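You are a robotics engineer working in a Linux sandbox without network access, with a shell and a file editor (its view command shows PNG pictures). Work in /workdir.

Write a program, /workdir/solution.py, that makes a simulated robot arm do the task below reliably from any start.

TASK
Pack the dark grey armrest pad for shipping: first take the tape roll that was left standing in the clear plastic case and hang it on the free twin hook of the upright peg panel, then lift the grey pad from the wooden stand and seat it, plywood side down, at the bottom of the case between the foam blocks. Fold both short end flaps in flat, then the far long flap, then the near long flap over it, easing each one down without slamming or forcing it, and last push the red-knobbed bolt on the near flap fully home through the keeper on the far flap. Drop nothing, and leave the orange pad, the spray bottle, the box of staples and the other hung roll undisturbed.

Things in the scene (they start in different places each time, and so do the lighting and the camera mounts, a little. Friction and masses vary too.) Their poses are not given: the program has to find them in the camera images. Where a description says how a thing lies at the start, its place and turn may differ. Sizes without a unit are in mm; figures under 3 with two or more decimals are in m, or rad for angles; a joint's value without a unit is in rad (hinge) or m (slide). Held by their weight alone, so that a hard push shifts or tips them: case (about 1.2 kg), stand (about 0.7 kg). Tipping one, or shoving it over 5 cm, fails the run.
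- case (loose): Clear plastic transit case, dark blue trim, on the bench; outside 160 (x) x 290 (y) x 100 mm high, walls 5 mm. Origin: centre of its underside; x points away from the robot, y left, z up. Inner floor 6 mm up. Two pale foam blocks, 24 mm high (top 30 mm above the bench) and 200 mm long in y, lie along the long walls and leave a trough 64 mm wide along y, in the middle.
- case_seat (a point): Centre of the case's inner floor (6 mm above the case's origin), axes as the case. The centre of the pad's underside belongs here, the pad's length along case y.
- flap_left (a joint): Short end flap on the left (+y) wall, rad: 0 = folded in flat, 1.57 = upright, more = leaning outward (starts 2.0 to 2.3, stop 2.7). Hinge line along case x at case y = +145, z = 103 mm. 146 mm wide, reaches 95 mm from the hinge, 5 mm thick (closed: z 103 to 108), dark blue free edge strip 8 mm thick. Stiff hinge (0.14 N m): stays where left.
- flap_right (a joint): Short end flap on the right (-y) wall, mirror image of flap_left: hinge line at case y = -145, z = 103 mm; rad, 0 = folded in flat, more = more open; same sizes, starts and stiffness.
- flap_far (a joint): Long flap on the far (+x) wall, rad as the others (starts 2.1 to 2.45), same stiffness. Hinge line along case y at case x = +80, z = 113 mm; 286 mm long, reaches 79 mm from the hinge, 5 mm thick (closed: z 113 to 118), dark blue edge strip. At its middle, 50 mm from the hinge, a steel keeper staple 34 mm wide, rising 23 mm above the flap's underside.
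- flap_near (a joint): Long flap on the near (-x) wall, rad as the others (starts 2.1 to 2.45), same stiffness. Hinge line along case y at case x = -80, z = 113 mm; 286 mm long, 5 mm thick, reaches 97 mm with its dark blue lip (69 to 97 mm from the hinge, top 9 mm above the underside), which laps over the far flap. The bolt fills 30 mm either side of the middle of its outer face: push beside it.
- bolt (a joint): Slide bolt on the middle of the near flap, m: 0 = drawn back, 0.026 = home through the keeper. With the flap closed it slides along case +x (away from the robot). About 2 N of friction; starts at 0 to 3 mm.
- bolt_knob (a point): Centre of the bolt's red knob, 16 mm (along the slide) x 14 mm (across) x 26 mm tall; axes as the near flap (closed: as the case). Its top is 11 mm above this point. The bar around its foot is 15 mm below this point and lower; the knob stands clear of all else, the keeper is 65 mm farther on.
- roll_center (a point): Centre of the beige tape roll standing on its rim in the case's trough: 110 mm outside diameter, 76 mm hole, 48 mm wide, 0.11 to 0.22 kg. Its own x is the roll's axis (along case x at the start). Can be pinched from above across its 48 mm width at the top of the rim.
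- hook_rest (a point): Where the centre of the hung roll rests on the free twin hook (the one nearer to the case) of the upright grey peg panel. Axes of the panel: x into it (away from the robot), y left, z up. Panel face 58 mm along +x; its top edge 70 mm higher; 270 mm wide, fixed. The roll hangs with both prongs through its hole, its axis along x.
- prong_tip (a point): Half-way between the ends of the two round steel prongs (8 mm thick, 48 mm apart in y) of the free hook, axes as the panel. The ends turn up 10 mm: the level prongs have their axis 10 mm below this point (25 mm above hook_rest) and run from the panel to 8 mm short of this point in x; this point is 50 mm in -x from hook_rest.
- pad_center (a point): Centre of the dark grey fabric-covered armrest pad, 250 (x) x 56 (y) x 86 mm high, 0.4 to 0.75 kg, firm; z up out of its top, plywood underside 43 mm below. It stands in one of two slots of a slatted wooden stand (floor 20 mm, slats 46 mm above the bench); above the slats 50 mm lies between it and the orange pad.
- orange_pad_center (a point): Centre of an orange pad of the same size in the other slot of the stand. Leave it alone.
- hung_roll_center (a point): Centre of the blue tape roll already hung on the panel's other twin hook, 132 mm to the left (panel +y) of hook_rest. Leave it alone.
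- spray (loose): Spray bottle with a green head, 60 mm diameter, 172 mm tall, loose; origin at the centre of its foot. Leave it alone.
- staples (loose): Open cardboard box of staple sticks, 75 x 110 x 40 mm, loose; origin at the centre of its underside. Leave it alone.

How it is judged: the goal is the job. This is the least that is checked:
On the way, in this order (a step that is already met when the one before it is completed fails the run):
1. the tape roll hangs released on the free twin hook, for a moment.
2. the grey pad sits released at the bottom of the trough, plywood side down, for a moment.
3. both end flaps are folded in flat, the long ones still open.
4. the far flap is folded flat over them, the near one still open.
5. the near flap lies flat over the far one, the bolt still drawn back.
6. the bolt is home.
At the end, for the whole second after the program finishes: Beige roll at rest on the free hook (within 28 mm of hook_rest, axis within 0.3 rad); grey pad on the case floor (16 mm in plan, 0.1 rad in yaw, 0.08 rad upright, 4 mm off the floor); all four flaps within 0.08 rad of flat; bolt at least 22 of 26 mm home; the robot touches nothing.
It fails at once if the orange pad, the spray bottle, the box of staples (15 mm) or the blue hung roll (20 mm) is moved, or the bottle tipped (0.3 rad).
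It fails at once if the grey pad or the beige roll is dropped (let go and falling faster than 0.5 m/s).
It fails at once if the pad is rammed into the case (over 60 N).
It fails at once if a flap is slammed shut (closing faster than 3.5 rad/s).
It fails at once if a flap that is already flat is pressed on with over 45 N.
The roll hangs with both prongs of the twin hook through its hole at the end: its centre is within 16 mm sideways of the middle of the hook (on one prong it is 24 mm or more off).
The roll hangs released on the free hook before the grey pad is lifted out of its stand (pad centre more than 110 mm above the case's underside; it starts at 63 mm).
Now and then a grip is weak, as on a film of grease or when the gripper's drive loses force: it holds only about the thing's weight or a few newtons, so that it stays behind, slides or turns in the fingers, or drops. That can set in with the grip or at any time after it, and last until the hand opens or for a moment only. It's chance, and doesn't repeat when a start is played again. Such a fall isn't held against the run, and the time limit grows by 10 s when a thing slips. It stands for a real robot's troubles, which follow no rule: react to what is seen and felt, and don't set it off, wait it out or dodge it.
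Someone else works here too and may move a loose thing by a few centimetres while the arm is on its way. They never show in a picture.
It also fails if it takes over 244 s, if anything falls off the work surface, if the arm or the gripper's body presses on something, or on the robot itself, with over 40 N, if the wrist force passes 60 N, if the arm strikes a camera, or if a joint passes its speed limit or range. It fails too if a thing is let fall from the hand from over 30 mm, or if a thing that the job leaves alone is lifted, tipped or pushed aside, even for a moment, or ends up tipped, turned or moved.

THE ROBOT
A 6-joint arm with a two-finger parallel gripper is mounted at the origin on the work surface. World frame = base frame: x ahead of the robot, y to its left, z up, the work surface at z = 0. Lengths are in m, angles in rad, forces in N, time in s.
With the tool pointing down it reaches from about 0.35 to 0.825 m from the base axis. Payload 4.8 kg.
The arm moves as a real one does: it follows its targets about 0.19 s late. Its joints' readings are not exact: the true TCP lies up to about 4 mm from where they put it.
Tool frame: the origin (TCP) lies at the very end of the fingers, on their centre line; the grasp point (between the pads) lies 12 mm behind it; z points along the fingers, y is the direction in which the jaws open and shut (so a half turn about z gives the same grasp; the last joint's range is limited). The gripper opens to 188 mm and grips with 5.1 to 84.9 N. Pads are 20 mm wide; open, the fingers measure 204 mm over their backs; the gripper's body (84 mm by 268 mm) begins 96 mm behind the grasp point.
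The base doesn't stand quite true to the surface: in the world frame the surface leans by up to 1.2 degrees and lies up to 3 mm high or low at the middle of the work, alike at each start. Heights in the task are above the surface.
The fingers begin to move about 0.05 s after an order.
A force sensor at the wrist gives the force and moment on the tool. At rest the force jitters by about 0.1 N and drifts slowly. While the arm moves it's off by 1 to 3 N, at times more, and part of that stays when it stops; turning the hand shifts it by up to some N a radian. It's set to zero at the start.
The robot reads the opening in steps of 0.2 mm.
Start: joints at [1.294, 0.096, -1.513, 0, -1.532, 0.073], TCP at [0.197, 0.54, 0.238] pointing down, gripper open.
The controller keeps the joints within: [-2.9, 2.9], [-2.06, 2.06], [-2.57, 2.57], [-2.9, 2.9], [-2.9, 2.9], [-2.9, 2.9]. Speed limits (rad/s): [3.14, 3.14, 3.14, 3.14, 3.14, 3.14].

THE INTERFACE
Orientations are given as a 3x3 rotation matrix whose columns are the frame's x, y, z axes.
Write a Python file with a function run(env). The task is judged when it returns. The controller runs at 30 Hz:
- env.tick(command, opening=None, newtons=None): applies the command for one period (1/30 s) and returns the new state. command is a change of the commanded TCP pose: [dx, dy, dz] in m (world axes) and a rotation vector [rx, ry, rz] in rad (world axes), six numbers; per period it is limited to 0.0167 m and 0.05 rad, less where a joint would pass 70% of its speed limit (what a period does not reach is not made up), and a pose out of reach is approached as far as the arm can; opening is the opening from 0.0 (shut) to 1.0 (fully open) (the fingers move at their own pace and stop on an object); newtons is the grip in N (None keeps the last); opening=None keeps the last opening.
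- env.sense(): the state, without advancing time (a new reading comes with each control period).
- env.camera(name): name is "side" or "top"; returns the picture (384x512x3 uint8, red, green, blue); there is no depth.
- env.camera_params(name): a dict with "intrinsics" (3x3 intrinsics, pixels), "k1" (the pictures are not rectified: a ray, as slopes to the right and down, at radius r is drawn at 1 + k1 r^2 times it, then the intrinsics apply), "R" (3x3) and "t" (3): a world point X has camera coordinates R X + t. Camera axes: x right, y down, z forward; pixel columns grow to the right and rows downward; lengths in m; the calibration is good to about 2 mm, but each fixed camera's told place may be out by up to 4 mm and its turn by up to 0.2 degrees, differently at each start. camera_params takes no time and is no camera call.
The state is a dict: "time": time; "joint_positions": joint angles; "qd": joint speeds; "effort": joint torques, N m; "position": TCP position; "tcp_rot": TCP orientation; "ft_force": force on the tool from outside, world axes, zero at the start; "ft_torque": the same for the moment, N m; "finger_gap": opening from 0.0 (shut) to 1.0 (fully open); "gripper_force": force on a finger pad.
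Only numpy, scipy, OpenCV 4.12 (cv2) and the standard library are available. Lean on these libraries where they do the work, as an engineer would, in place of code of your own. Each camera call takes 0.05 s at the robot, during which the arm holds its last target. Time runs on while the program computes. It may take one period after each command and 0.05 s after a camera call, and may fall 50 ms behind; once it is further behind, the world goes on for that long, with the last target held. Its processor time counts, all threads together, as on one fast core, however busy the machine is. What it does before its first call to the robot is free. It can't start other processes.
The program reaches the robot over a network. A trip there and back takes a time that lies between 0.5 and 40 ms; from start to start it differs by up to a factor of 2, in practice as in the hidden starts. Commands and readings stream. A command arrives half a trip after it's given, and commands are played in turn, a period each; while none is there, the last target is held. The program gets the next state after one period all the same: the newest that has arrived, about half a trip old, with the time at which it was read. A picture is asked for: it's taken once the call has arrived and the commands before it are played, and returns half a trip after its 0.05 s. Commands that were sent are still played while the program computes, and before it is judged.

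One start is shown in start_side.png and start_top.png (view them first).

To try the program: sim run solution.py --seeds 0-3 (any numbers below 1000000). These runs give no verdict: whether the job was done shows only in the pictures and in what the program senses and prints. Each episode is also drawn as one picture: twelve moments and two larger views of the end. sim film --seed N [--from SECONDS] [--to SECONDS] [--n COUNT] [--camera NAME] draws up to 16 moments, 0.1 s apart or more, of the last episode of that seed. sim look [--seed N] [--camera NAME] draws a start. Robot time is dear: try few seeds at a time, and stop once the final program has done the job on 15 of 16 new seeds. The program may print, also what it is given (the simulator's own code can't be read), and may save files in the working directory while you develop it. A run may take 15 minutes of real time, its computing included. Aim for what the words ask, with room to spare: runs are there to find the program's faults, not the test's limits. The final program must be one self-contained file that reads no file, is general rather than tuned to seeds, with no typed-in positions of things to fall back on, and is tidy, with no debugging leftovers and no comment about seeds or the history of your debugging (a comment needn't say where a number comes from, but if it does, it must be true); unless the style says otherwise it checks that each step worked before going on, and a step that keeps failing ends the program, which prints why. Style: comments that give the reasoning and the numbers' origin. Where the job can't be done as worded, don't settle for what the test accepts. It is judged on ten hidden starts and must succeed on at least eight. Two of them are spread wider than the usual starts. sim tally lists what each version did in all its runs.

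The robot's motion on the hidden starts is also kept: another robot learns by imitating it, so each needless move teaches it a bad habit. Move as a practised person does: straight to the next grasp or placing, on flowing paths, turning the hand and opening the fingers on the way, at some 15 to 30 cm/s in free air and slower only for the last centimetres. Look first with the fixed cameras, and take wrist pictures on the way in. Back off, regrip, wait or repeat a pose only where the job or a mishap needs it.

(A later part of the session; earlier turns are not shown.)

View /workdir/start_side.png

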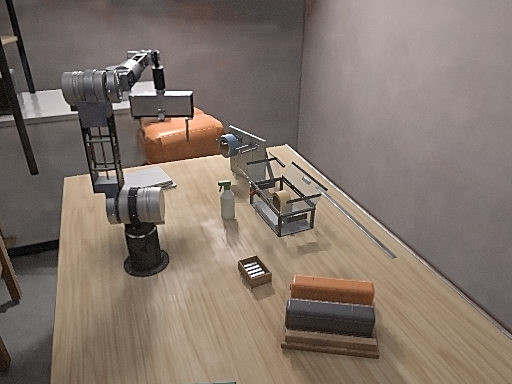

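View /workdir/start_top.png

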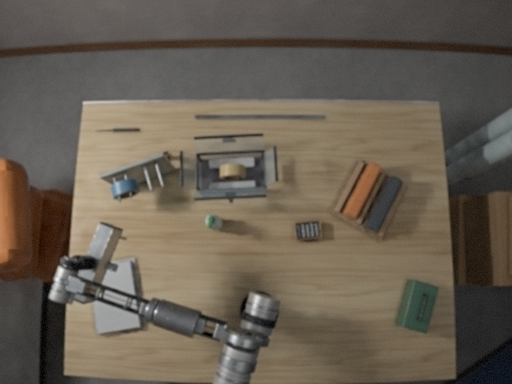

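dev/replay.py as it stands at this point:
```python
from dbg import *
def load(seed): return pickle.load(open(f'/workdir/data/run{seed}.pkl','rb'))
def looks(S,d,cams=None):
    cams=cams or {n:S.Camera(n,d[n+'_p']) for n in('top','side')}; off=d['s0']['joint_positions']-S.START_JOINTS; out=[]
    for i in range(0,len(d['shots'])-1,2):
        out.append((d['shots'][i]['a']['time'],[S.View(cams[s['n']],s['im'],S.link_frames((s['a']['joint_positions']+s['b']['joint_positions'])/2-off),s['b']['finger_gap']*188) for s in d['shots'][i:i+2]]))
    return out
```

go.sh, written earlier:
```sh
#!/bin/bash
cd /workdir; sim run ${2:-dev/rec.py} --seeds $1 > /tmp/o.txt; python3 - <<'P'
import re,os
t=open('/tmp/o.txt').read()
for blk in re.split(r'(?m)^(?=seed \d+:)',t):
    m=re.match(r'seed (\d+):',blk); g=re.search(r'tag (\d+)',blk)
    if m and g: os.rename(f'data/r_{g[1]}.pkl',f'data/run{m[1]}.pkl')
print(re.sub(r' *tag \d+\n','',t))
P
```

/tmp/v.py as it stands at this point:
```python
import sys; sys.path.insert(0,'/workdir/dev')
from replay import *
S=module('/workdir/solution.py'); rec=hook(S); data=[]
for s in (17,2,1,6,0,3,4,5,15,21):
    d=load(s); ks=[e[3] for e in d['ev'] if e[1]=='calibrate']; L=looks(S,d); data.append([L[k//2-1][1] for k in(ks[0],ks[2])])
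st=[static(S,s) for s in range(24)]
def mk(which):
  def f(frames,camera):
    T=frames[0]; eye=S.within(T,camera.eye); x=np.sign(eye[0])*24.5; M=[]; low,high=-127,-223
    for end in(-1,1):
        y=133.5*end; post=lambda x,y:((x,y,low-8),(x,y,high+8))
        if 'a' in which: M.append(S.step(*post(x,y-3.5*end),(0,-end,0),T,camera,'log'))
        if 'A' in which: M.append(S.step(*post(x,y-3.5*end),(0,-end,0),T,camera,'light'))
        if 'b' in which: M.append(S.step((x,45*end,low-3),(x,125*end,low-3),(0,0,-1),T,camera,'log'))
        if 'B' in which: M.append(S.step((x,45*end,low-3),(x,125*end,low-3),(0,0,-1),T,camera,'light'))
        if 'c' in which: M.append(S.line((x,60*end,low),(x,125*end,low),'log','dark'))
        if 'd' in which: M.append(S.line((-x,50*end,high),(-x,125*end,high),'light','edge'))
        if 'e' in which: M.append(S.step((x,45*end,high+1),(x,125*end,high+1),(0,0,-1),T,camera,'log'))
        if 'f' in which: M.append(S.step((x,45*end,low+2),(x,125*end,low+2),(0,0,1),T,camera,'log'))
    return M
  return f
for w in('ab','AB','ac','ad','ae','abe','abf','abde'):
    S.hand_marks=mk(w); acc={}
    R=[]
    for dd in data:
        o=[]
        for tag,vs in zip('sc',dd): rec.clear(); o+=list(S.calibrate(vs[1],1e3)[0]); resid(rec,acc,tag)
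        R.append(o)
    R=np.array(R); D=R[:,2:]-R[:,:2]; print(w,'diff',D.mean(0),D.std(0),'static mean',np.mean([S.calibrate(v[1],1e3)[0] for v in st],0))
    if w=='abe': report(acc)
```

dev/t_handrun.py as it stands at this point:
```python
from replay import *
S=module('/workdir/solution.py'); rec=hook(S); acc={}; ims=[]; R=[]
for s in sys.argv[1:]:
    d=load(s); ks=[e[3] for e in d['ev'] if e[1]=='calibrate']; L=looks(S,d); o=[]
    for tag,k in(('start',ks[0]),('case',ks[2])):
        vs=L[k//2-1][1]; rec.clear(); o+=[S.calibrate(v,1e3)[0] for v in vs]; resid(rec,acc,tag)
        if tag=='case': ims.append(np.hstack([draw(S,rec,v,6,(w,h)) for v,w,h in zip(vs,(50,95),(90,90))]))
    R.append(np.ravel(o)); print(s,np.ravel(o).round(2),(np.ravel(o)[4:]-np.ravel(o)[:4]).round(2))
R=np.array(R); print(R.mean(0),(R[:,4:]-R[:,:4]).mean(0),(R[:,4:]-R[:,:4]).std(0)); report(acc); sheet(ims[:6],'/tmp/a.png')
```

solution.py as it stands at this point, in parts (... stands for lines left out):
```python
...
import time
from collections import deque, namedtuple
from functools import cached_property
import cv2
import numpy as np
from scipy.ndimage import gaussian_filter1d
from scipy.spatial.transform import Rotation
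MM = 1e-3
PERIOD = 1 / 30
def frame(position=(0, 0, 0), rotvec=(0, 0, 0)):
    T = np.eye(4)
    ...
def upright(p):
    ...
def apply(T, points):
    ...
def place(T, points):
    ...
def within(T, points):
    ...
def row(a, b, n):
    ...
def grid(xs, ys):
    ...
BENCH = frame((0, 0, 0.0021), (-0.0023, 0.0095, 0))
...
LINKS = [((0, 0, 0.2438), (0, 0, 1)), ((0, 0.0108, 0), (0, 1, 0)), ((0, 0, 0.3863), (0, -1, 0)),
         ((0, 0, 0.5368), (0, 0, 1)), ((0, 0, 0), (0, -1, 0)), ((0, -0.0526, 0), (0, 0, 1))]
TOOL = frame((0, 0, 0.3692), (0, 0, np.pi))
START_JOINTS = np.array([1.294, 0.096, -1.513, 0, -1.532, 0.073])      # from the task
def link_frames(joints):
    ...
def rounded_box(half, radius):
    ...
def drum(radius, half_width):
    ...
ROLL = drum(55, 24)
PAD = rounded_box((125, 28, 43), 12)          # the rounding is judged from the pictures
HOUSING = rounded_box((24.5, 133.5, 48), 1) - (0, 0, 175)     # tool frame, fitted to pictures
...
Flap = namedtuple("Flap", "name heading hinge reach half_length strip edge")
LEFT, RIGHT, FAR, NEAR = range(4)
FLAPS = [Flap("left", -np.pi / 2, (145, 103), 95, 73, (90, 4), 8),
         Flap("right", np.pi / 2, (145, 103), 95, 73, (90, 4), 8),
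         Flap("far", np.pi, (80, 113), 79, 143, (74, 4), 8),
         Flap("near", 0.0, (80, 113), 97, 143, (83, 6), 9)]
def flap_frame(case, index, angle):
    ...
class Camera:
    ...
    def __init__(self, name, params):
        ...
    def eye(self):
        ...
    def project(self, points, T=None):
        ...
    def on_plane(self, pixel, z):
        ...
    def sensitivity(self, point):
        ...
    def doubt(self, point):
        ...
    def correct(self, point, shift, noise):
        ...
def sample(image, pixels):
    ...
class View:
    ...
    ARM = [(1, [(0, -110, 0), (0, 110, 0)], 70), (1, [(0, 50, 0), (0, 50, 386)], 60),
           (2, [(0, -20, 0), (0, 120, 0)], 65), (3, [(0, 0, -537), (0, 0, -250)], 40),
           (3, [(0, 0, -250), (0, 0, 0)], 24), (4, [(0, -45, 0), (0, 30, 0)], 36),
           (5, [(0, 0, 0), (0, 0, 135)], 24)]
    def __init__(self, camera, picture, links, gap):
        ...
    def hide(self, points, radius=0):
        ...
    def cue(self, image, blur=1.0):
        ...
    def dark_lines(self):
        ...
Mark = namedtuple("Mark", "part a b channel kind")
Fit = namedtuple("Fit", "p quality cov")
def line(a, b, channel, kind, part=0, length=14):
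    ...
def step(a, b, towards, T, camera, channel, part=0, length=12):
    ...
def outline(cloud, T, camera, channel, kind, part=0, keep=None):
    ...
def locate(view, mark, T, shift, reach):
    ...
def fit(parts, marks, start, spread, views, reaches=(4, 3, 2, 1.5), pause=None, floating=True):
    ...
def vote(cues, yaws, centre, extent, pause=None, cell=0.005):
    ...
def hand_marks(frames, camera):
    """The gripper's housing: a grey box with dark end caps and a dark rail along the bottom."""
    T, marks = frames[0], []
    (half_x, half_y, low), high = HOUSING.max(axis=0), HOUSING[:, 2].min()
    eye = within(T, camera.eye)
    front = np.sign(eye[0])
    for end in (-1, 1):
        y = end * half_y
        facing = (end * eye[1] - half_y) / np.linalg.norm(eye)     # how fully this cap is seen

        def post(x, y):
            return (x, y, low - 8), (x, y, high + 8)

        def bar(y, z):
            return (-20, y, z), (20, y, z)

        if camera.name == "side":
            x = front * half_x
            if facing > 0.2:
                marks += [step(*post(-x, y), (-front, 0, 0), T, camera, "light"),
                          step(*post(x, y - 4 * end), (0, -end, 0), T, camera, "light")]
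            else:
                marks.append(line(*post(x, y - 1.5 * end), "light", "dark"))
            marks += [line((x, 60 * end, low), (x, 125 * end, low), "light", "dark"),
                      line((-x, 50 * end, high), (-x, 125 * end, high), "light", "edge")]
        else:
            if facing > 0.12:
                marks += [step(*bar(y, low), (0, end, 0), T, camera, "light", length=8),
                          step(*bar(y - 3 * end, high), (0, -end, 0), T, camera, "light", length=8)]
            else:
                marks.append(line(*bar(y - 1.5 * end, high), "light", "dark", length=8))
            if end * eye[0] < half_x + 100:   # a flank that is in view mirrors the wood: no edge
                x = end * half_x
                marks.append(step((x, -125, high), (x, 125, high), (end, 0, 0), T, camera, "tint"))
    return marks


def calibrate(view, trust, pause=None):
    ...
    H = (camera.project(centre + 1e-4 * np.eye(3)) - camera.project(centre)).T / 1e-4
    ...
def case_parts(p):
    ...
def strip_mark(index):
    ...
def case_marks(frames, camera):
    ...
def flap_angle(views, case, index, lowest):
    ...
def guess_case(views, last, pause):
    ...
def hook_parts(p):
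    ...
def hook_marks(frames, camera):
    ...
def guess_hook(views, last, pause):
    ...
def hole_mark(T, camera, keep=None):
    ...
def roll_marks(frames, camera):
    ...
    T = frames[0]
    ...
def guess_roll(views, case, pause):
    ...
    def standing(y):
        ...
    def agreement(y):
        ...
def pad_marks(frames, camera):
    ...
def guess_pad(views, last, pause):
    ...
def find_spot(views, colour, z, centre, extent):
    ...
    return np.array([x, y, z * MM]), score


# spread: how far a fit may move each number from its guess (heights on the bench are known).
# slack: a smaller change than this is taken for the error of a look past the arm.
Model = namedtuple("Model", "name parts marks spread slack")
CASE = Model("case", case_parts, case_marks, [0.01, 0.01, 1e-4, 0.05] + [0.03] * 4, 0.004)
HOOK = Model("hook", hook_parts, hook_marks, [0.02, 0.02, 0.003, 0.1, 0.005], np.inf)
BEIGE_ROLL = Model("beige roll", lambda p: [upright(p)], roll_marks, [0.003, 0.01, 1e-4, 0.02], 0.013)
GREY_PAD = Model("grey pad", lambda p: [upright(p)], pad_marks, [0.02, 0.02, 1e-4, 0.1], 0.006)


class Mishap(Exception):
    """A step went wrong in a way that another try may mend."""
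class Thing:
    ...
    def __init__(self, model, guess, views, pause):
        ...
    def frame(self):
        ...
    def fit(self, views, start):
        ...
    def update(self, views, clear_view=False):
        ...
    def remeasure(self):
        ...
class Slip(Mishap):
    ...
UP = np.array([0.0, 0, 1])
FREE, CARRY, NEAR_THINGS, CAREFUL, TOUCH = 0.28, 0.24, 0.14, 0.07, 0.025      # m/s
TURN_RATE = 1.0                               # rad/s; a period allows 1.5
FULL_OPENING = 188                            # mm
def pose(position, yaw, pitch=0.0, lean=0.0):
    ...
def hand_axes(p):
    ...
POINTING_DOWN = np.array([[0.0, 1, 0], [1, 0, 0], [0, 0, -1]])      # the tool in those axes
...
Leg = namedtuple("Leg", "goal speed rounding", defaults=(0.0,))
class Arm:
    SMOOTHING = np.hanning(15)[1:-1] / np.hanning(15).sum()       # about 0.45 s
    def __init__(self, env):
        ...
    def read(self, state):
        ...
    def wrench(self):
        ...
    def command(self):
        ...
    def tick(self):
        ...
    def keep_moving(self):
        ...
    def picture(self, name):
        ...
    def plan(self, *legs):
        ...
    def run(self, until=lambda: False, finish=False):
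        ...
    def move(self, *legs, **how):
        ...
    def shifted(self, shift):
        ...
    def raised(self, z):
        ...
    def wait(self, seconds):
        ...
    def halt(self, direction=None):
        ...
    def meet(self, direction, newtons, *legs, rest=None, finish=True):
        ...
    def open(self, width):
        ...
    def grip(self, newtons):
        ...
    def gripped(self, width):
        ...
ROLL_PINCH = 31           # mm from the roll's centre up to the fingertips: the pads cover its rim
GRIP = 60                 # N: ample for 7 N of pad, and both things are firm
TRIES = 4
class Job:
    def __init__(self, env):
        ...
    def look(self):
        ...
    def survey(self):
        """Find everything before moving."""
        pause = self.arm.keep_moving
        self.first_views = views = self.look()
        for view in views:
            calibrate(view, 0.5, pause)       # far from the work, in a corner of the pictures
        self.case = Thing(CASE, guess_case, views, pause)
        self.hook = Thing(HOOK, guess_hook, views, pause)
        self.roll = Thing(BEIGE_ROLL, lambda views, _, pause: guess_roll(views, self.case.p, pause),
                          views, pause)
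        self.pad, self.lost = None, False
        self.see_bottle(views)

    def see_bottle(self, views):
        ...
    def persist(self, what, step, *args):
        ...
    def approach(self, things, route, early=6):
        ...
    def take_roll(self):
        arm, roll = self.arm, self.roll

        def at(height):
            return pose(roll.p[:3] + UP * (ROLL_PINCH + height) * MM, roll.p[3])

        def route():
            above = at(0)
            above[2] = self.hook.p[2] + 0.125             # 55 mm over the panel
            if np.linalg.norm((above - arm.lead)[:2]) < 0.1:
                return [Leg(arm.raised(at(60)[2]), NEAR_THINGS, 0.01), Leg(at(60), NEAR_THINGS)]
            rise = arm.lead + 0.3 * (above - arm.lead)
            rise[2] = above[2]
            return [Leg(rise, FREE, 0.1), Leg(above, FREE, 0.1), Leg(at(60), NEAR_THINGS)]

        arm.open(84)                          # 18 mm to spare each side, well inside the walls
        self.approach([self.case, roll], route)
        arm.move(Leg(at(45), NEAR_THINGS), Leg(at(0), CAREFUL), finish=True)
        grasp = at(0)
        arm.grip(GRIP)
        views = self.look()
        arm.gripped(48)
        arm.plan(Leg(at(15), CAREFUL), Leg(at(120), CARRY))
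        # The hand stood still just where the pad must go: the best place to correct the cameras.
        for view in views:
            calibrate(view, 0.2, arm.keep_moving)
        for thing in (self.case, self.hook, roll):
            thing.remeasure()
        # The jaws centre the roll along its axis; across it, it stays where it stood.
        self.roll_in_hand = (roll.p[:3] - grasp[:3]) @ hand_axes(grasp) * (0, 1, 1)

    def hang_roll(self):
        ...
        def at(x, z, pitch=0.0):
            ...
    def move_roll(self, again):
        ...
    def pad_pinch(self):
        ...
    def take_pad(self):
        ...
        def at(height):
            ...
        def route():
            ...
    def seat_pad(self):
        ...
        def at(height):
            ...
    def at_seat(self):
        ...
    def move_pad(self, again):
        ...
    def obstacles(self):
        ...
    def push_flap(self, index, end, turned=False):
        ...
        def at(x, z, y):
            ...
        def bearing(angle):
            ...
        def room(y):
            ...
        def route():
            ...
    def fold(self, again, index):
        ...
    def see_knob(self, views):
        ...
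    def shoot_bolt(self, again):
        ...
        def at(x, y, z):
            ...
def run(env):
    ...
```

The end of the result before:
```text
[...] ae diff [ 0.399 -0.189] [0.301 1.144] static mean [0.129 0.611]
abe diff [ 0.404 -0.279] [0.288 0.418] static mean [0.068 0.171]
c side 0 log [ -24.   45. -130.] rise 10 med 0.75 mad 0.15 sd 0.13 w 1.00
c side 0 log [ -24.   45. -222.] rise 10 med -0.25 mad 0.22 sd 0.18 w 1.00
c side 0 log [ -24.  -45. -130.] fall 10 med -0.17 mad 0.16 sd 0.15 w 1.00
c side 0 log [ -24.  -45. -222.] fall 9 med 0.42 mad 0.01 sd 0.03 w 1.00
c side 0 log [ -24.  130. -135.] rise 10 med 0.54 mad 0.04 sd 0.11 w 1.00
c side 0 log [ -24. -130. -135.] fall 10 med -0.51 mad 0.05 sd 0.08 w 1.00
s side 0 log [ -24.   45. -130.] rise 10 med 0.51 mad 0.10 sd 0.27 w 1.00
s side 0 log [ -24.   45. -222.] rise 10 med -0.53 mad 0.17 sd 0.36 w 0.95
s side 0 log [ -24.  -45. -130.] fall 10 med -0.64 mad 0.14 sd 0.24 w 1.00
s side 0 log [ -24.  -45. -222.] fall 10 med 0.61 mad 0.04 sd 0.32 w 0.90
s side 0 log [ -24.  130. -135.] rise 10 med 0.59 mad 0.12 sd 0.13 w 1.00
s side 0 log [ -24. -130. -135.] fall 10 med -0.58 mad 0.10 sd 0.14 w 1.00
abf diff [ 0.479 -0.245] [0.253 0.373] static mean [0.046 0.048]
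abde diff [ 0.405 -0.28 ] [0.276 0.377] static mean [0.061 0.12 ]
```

```bash
cd /workdir; python3 - <<'E'
s=open('solution.py').read()
a=s.index("        def post(x, y):"); b=s.index("            if facing > 0.12")
s=s[:a]+'''        def bar(y, z):
            return (-20, y, z), (20, y, z)

        if camera.name == "side":             # the dark border of the flank that faces it
            x, cap = front * half_x, y - 6 * end
            marks += [step((x, cap, low - 8), (x, cap, high + 8), (0, -end, 0), T, camera, "log"),
                      *(step((x, 45 * end, low + z), (x, 125 * end, low + z), (0, 0, z), T, camera, "log")
                        for z in (-3.5, 2.5))]
        else:
'''+s[b:]
s=s.replace("calibrate(view, 0.5, pause) ","calibrate(view, 0.6, pause) ").replace("calibrate(view, 0.2, arm","calibrate(view, 0.25, arm").replace("[0.02, 0.02, 0.003, 0.1, 0.005]","[0.02, 0.02, 0.0015, 0.1, 0.005]")
open('solution.py','w').write(s)
E
python3 dev/t_handrun.py 17 2 1 6 0 3 4 5 15 21 | tail -28
cat > dev/drop.py <<'E'
"""Development: lets the thing go in mid-carry, parks and photographs where it landed."""
import sys; sys.path.insert(0,'/workdir/dev')
import numpy as np, json, rec
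S=rec.S
def run(env):
    cfg=json.load(open('/workdir/dev/drop.json')); rec.PROBE=False
    u=(env.camera_params('top')['t'][0]*1e6)%1; delay=cfg['lo']+u*(cfg['hi']-cfg['lo']); width=cfg['width']
    otick=env.tick; st=dict(t0=None,gap=1,done=False,t=0)
    class E:
        sense,camera,camera_params=env.sense,env.camera,env.camera_params
        def tick(s,c,o=None,n=None):
            if st['t0'] is not None and delay<st['t']-st['t0']<delay+0.3:
                o=(width+4)/188
                if not st['done']: st['done']=True; print('INJECT after %.2f at'%delay,st['p'].round(3))
            r=otick(c,o,n); st['t']=r['time']; st['p']=r['position']
            if st['t0'] is None and r['gripper_force']>30 and abs(r['finger_gap']*188-width)<3: st['t0']=r['time']
            return r
    if cfg.get('stop'):
        def persist(job,what,step,*a):
            try: return step(False,*a)
            except S.Slip:
                arm=job.arm; arm.halt(); p=arm.raised(0.33); az=np.arctan2(p[1],p[0]); az+=0.65 if (az>0.45 or -0.35<az<0.1) else -0.65
                arm.open(80); arm.move(S.Leg(p,0.25,0.05),S.Leg(S.pose([0.5*np.cos(az),0.5*np.sin(az),0.33],p[3]),0.28),finish=True); raise
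        S.Job.persist=persist
    rec.run(E())
E
echo '{"lo":0.7,"hi":4.2,"width":48,"stop":1}' > dev/drop.json; dev/go.sh 100-111 dev/drop.py | grep -E "^seed.*ran|INJECT|Stop|Error"
cat > dev/landed.py <<'E'
from replay import *
ims=[]
for s in sys.argv[2:]:
    d=load(s); a,b=d['shots'][-2]['im'],d['shots'][-1]['im']
    a,b=(a[95:285,85:335],b[105:295,170:370]) if sys.argv[1]=='r' else (a[95:285,180:430],b[165:355,220:420])
    im=cv2.resize(np.hstack([a,b])[:,:,::-1],None,fx=2,fy=2,interpolation=cv2.INTER_CUBIC); cv2.putText(im,s,(5,20),0,.7,(0,255,255),2); ims.append(im)
sheet(ims,'/tmp/a.png')
E
python3 dev/landed.py r $(seq 100 111)
```

View /tmp/a.png

```text
6 [ 0.25  1.38  1.03 -0.14 -0.15 -0.08  1.28 -0.75] [-0.4  -1.46  0.25 -0.61]
0 [-1.1  -0.98  0.72 -0.07 -0.48 -0.98  0.8   0.16] [ 0.62 -0.    0.08  0.23]
3 [ 0.08  0.08  1.26  1.55  0.51 -0.41  0.99  0.92] [ 0.43 -0.49 -0.27 -0.63]
4 [-0.06  0.56 -0.33 -0.06  0.8   0.97  0.09 -0.11] [ 0.86  0.4   0.42 -0.05]
5 [-0.39 -0.   -0.25 -0.57 -0.75  0.18  0.72 -0.73] [-0.37  0.18  0.97 -0.16]
15 [-1.22  0.57  0.27  0.44 -0.83  0.09  0.71  0.31] [ 0.39 -0.47  0.44 -0.13]
21 [-2.56 -0.92  0.44  0.68 -1.5  -0.94  0.69  0.83] [ 1.06 -0.02  0.26  0.15]
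[-1.003  0.183  0.463  0.236 -0.644 -0.055  0.812 -0.025] [ 0.359 -0.237  0.349 -0.261] [0.467 0.494 0.315 0.363]
case side 0 log [ -24.   45. -124.] fall 10 med -0.06 mad 0.05 sd 0.15 w 0.99
case side 0 log [ -24.   45. -130.] rise 10 med 0.67 mad 0.05 sd 0.09 w 1.00
case side 0 log [ -24.  -45. -124.] rise 10 med 0.56 mad 0.10 sd 0.12 w 0.82
case side 0 log [ -24.  -45. -130.] fall 10 med -0.05 mad 0.09 sd 0.07 w 1.00
case side 0 log [ -24.  128. -135.] rise 10 med 0.17 mad 0.03 sd 0.12 w 1.00
case side 0 log [ -24. -128. -135.] fall 10 med -0.17 mad 0.06 sd 0.08 w 1.00
case top 0 light [ -20.  132. -223.] dark 10 med 0.26 mad 0.18 sd 0.19 w 0.99
case top 0 light [ -20. -130. -223.] fall 9 med -0.36 mad 0.49 sd 0.38 w 1.00
case top 0 light [ -20. -134. -127.] rise 5 med -0.58 mad 0.42 sd 0.42 w 0.87
case top 0 tint [  24. -125. -223.] rise 10 med 0.19 mad 0.07 sd 0.29 w 0.93
case top 0 tint [ -24. -125. -223.] fall 9 med -0.00 mad 0.07 sd 0.09 w 0.74
start side 0 log [ -24.   45. -124.] fall 10 med -0.64 mad 0.06 sd 0.06 w 1.00
start side 0 log [ -24.   45. -130.] rise 10 med 0.34 mad 0.10 sd 0.09 w 1.00
start side 0 log [ -24.  -45. -124.] rise 10 med 0.15 mad 0.10 sd 0.10 w 0.94
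start side 0 log [ -24.  -45. -130.] fall 10 med -0.58 mad 0.14 sd 0.09 w 1.00
start side 0 log [ -24.  128. -135.] rise 10 med 0.18 mad 0.08 sd 0.10 w 1.00
start side 0 log [ -24. -128. -135.] fall 10 med -0.17 mad 0.06 sd 0.10 w 1.00
start top 0 light [ -20.  132. -223.] dark 10 med 0.12 mad 0.12 sd 0.11 w 1.00
start top 0 light [ -20. -132. -223.] dark 10 med -0.21 mad 0.21 sd 0.15 w 0.97
start top 0 tint [  24. -125. -223.] rise 10 med 0.02 mad 0.01 sd 0.02 w 1.00
    TypeError: make.<locals>.<lambda>() takes 0 positional arguments but 1 was given
    TypeError: make.<locals>.<lambda>() takes 0 positional arguments but 1 was given
    TypeError: make.<locals>.<lambda>() takes 0 positional arguments but 1 was given
    TypeError: make.<locals>.<lambda>() takes 0 positional arguments but 1 was given
    TypeError: make.<locals>.<lambda>() takes 0 positional arguments but 1 was given
    TypeError: make.<locals>.<lambda>() takes 0 positional arguments but 1 was given
    TypeError: make.<locals>.<lambda>() takes 0 positional arguments but 1 was given
    TypeError: make.<locals>.<lambda>() takes 0 positional arguments but 1 was given
    TypeError: make.<locals>.<lambda>() takes 0 positional arguments but 1 was given
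    TypeError: make.<locals>.<lambda>() takes 0 positional arguments but 1 was given
    TypeError: make.<locals>.<lambda>() takes 0 positional arguments but 1 was given
    TypeError: make.<locals>.<lambda>() takes 0 positional arguments but 1 was given
Traceback (most recent call last):
  File "/workdir/dev/landed.py", line 4, in <module>
    d=load(s); a,b=d['shots'][-2]['im'],d['shots'][-1]['im']
  File "/workdir/dev/replay.py", line 2, in load
    def load(seed): return pickle.load(open(f'/workdir/data/run{seed}.pkl','rb'))
                                       ~~~~^^^^^^^^^^^^^^^^^^^^^^^^^^^^^^^^^^^^^
FileNotFoundError: [Errno 2] No such file or directory: '/workdir/data/run100.pkl'
```

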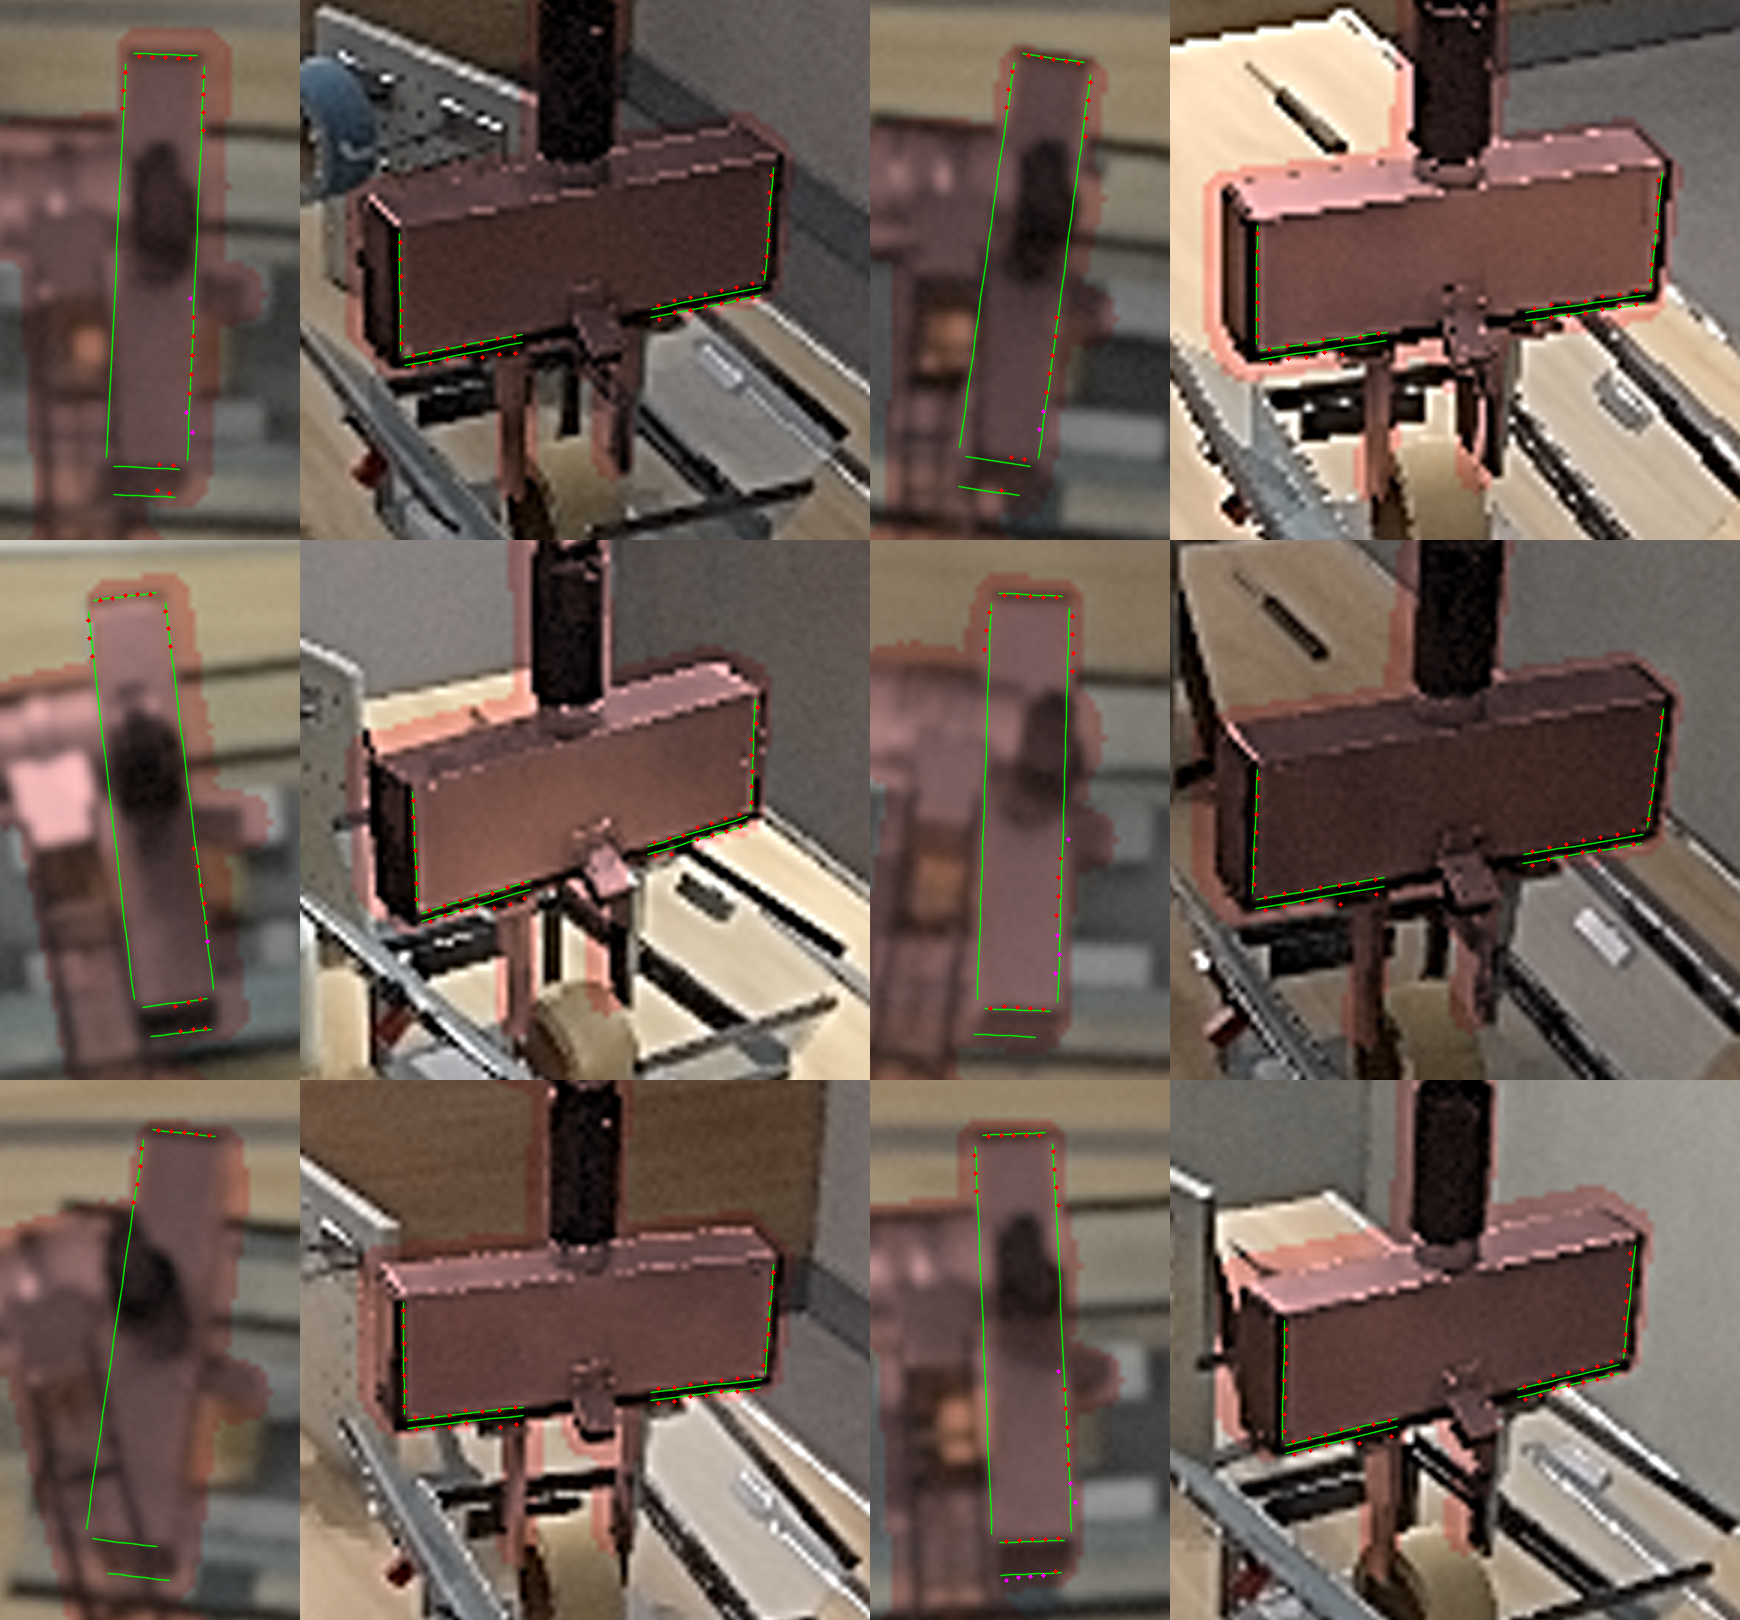

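```bash
cd /workdir; sed -i 's/sense,camera,camera_params=env.sense,env.camera,env.camera_params/sense,camera,camera_params=map(staticmethod,(env.sense,env.camera,env.camera_params))/' dev/drop.py; dev/go.sh 100-111 dev/drop.py | grep -E "^seed.*ran|INJECT|Stop|Error"; python3 dev/landed.py r $(seq 100 111)
```

View /tmp/a.png

```text
seed 100: ran (13.15 s)
    INJECT after 2.70 at [0.418 0.299 0.329]
    10.7 Stopped at 10.7 s: it slipped out of the fingers
seed 101: ran (11.33 s)
    8.8 Stopped at 8.8 s: it slipped out of the fingers
    INJECT after 3.94 at [0.372 0.339 0.328]
seed 102: ran (12.88 s)
    INJECT after 2.37 at [0.497 0.321 0.326]
    10.4 Stopped at 10.4 s: it slipped out of the fingers
seed 103: ran (15.34 s)
    INJECT after 4.19 at [0.334 0.41  0.258]
    12.8 Stopped at 12.8 s: it slipped out of the fingers
seed 104: ran (14.75 s)
    INJECT after 3.93 at [0.41  0.339 0.231]
    12.2 Stopped at 12.2 s: it slipped out of the fingers
seed 105: ran (14.4 s)
    INJECT after 3.49 at [0.476 0.409 0.237]
    11.9 Stopped at 11.9 s: it slipped out of the fingers
seed 106: ran (15.2 s)
    INJECT after 4.15 at [0.522 0.32  0.231]
    12.7 Stopped at 12.7 s: it slipped out of the fingers
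seed 107: ran (12.93 s)
    INJECT after 2.17 at [0.56  0.118 0.328]
    10.4 Stopped at 10.4 s: it slipped out of the fingers
seed 108: ran (11.77 s)
    INJECT after 1.04 at [ 0.619 -0.021  0.226]
    9.3 Stopped at 9.3 s: it slipped out of the fingers
seed 109: ran (14.66 s)
    INJECT after 3.23 at [0.505 0.266 0.315]
    12.1 Stopped at 12.1 s: it slipped out of the fingers
seed 110: ran (11.62 s)
    INJECT after 0.74 at [ 0.547 -0.099  0.156]
    9.1 Stopped at 9.1 s: it slipped out of the fingers
seed 111: ran (14.93 s)
    INJECT after 3.86 at [0.333 0.376 0.27 ]
    12.4 Stopped at 12.4 s: it slipped out of the fingers
```

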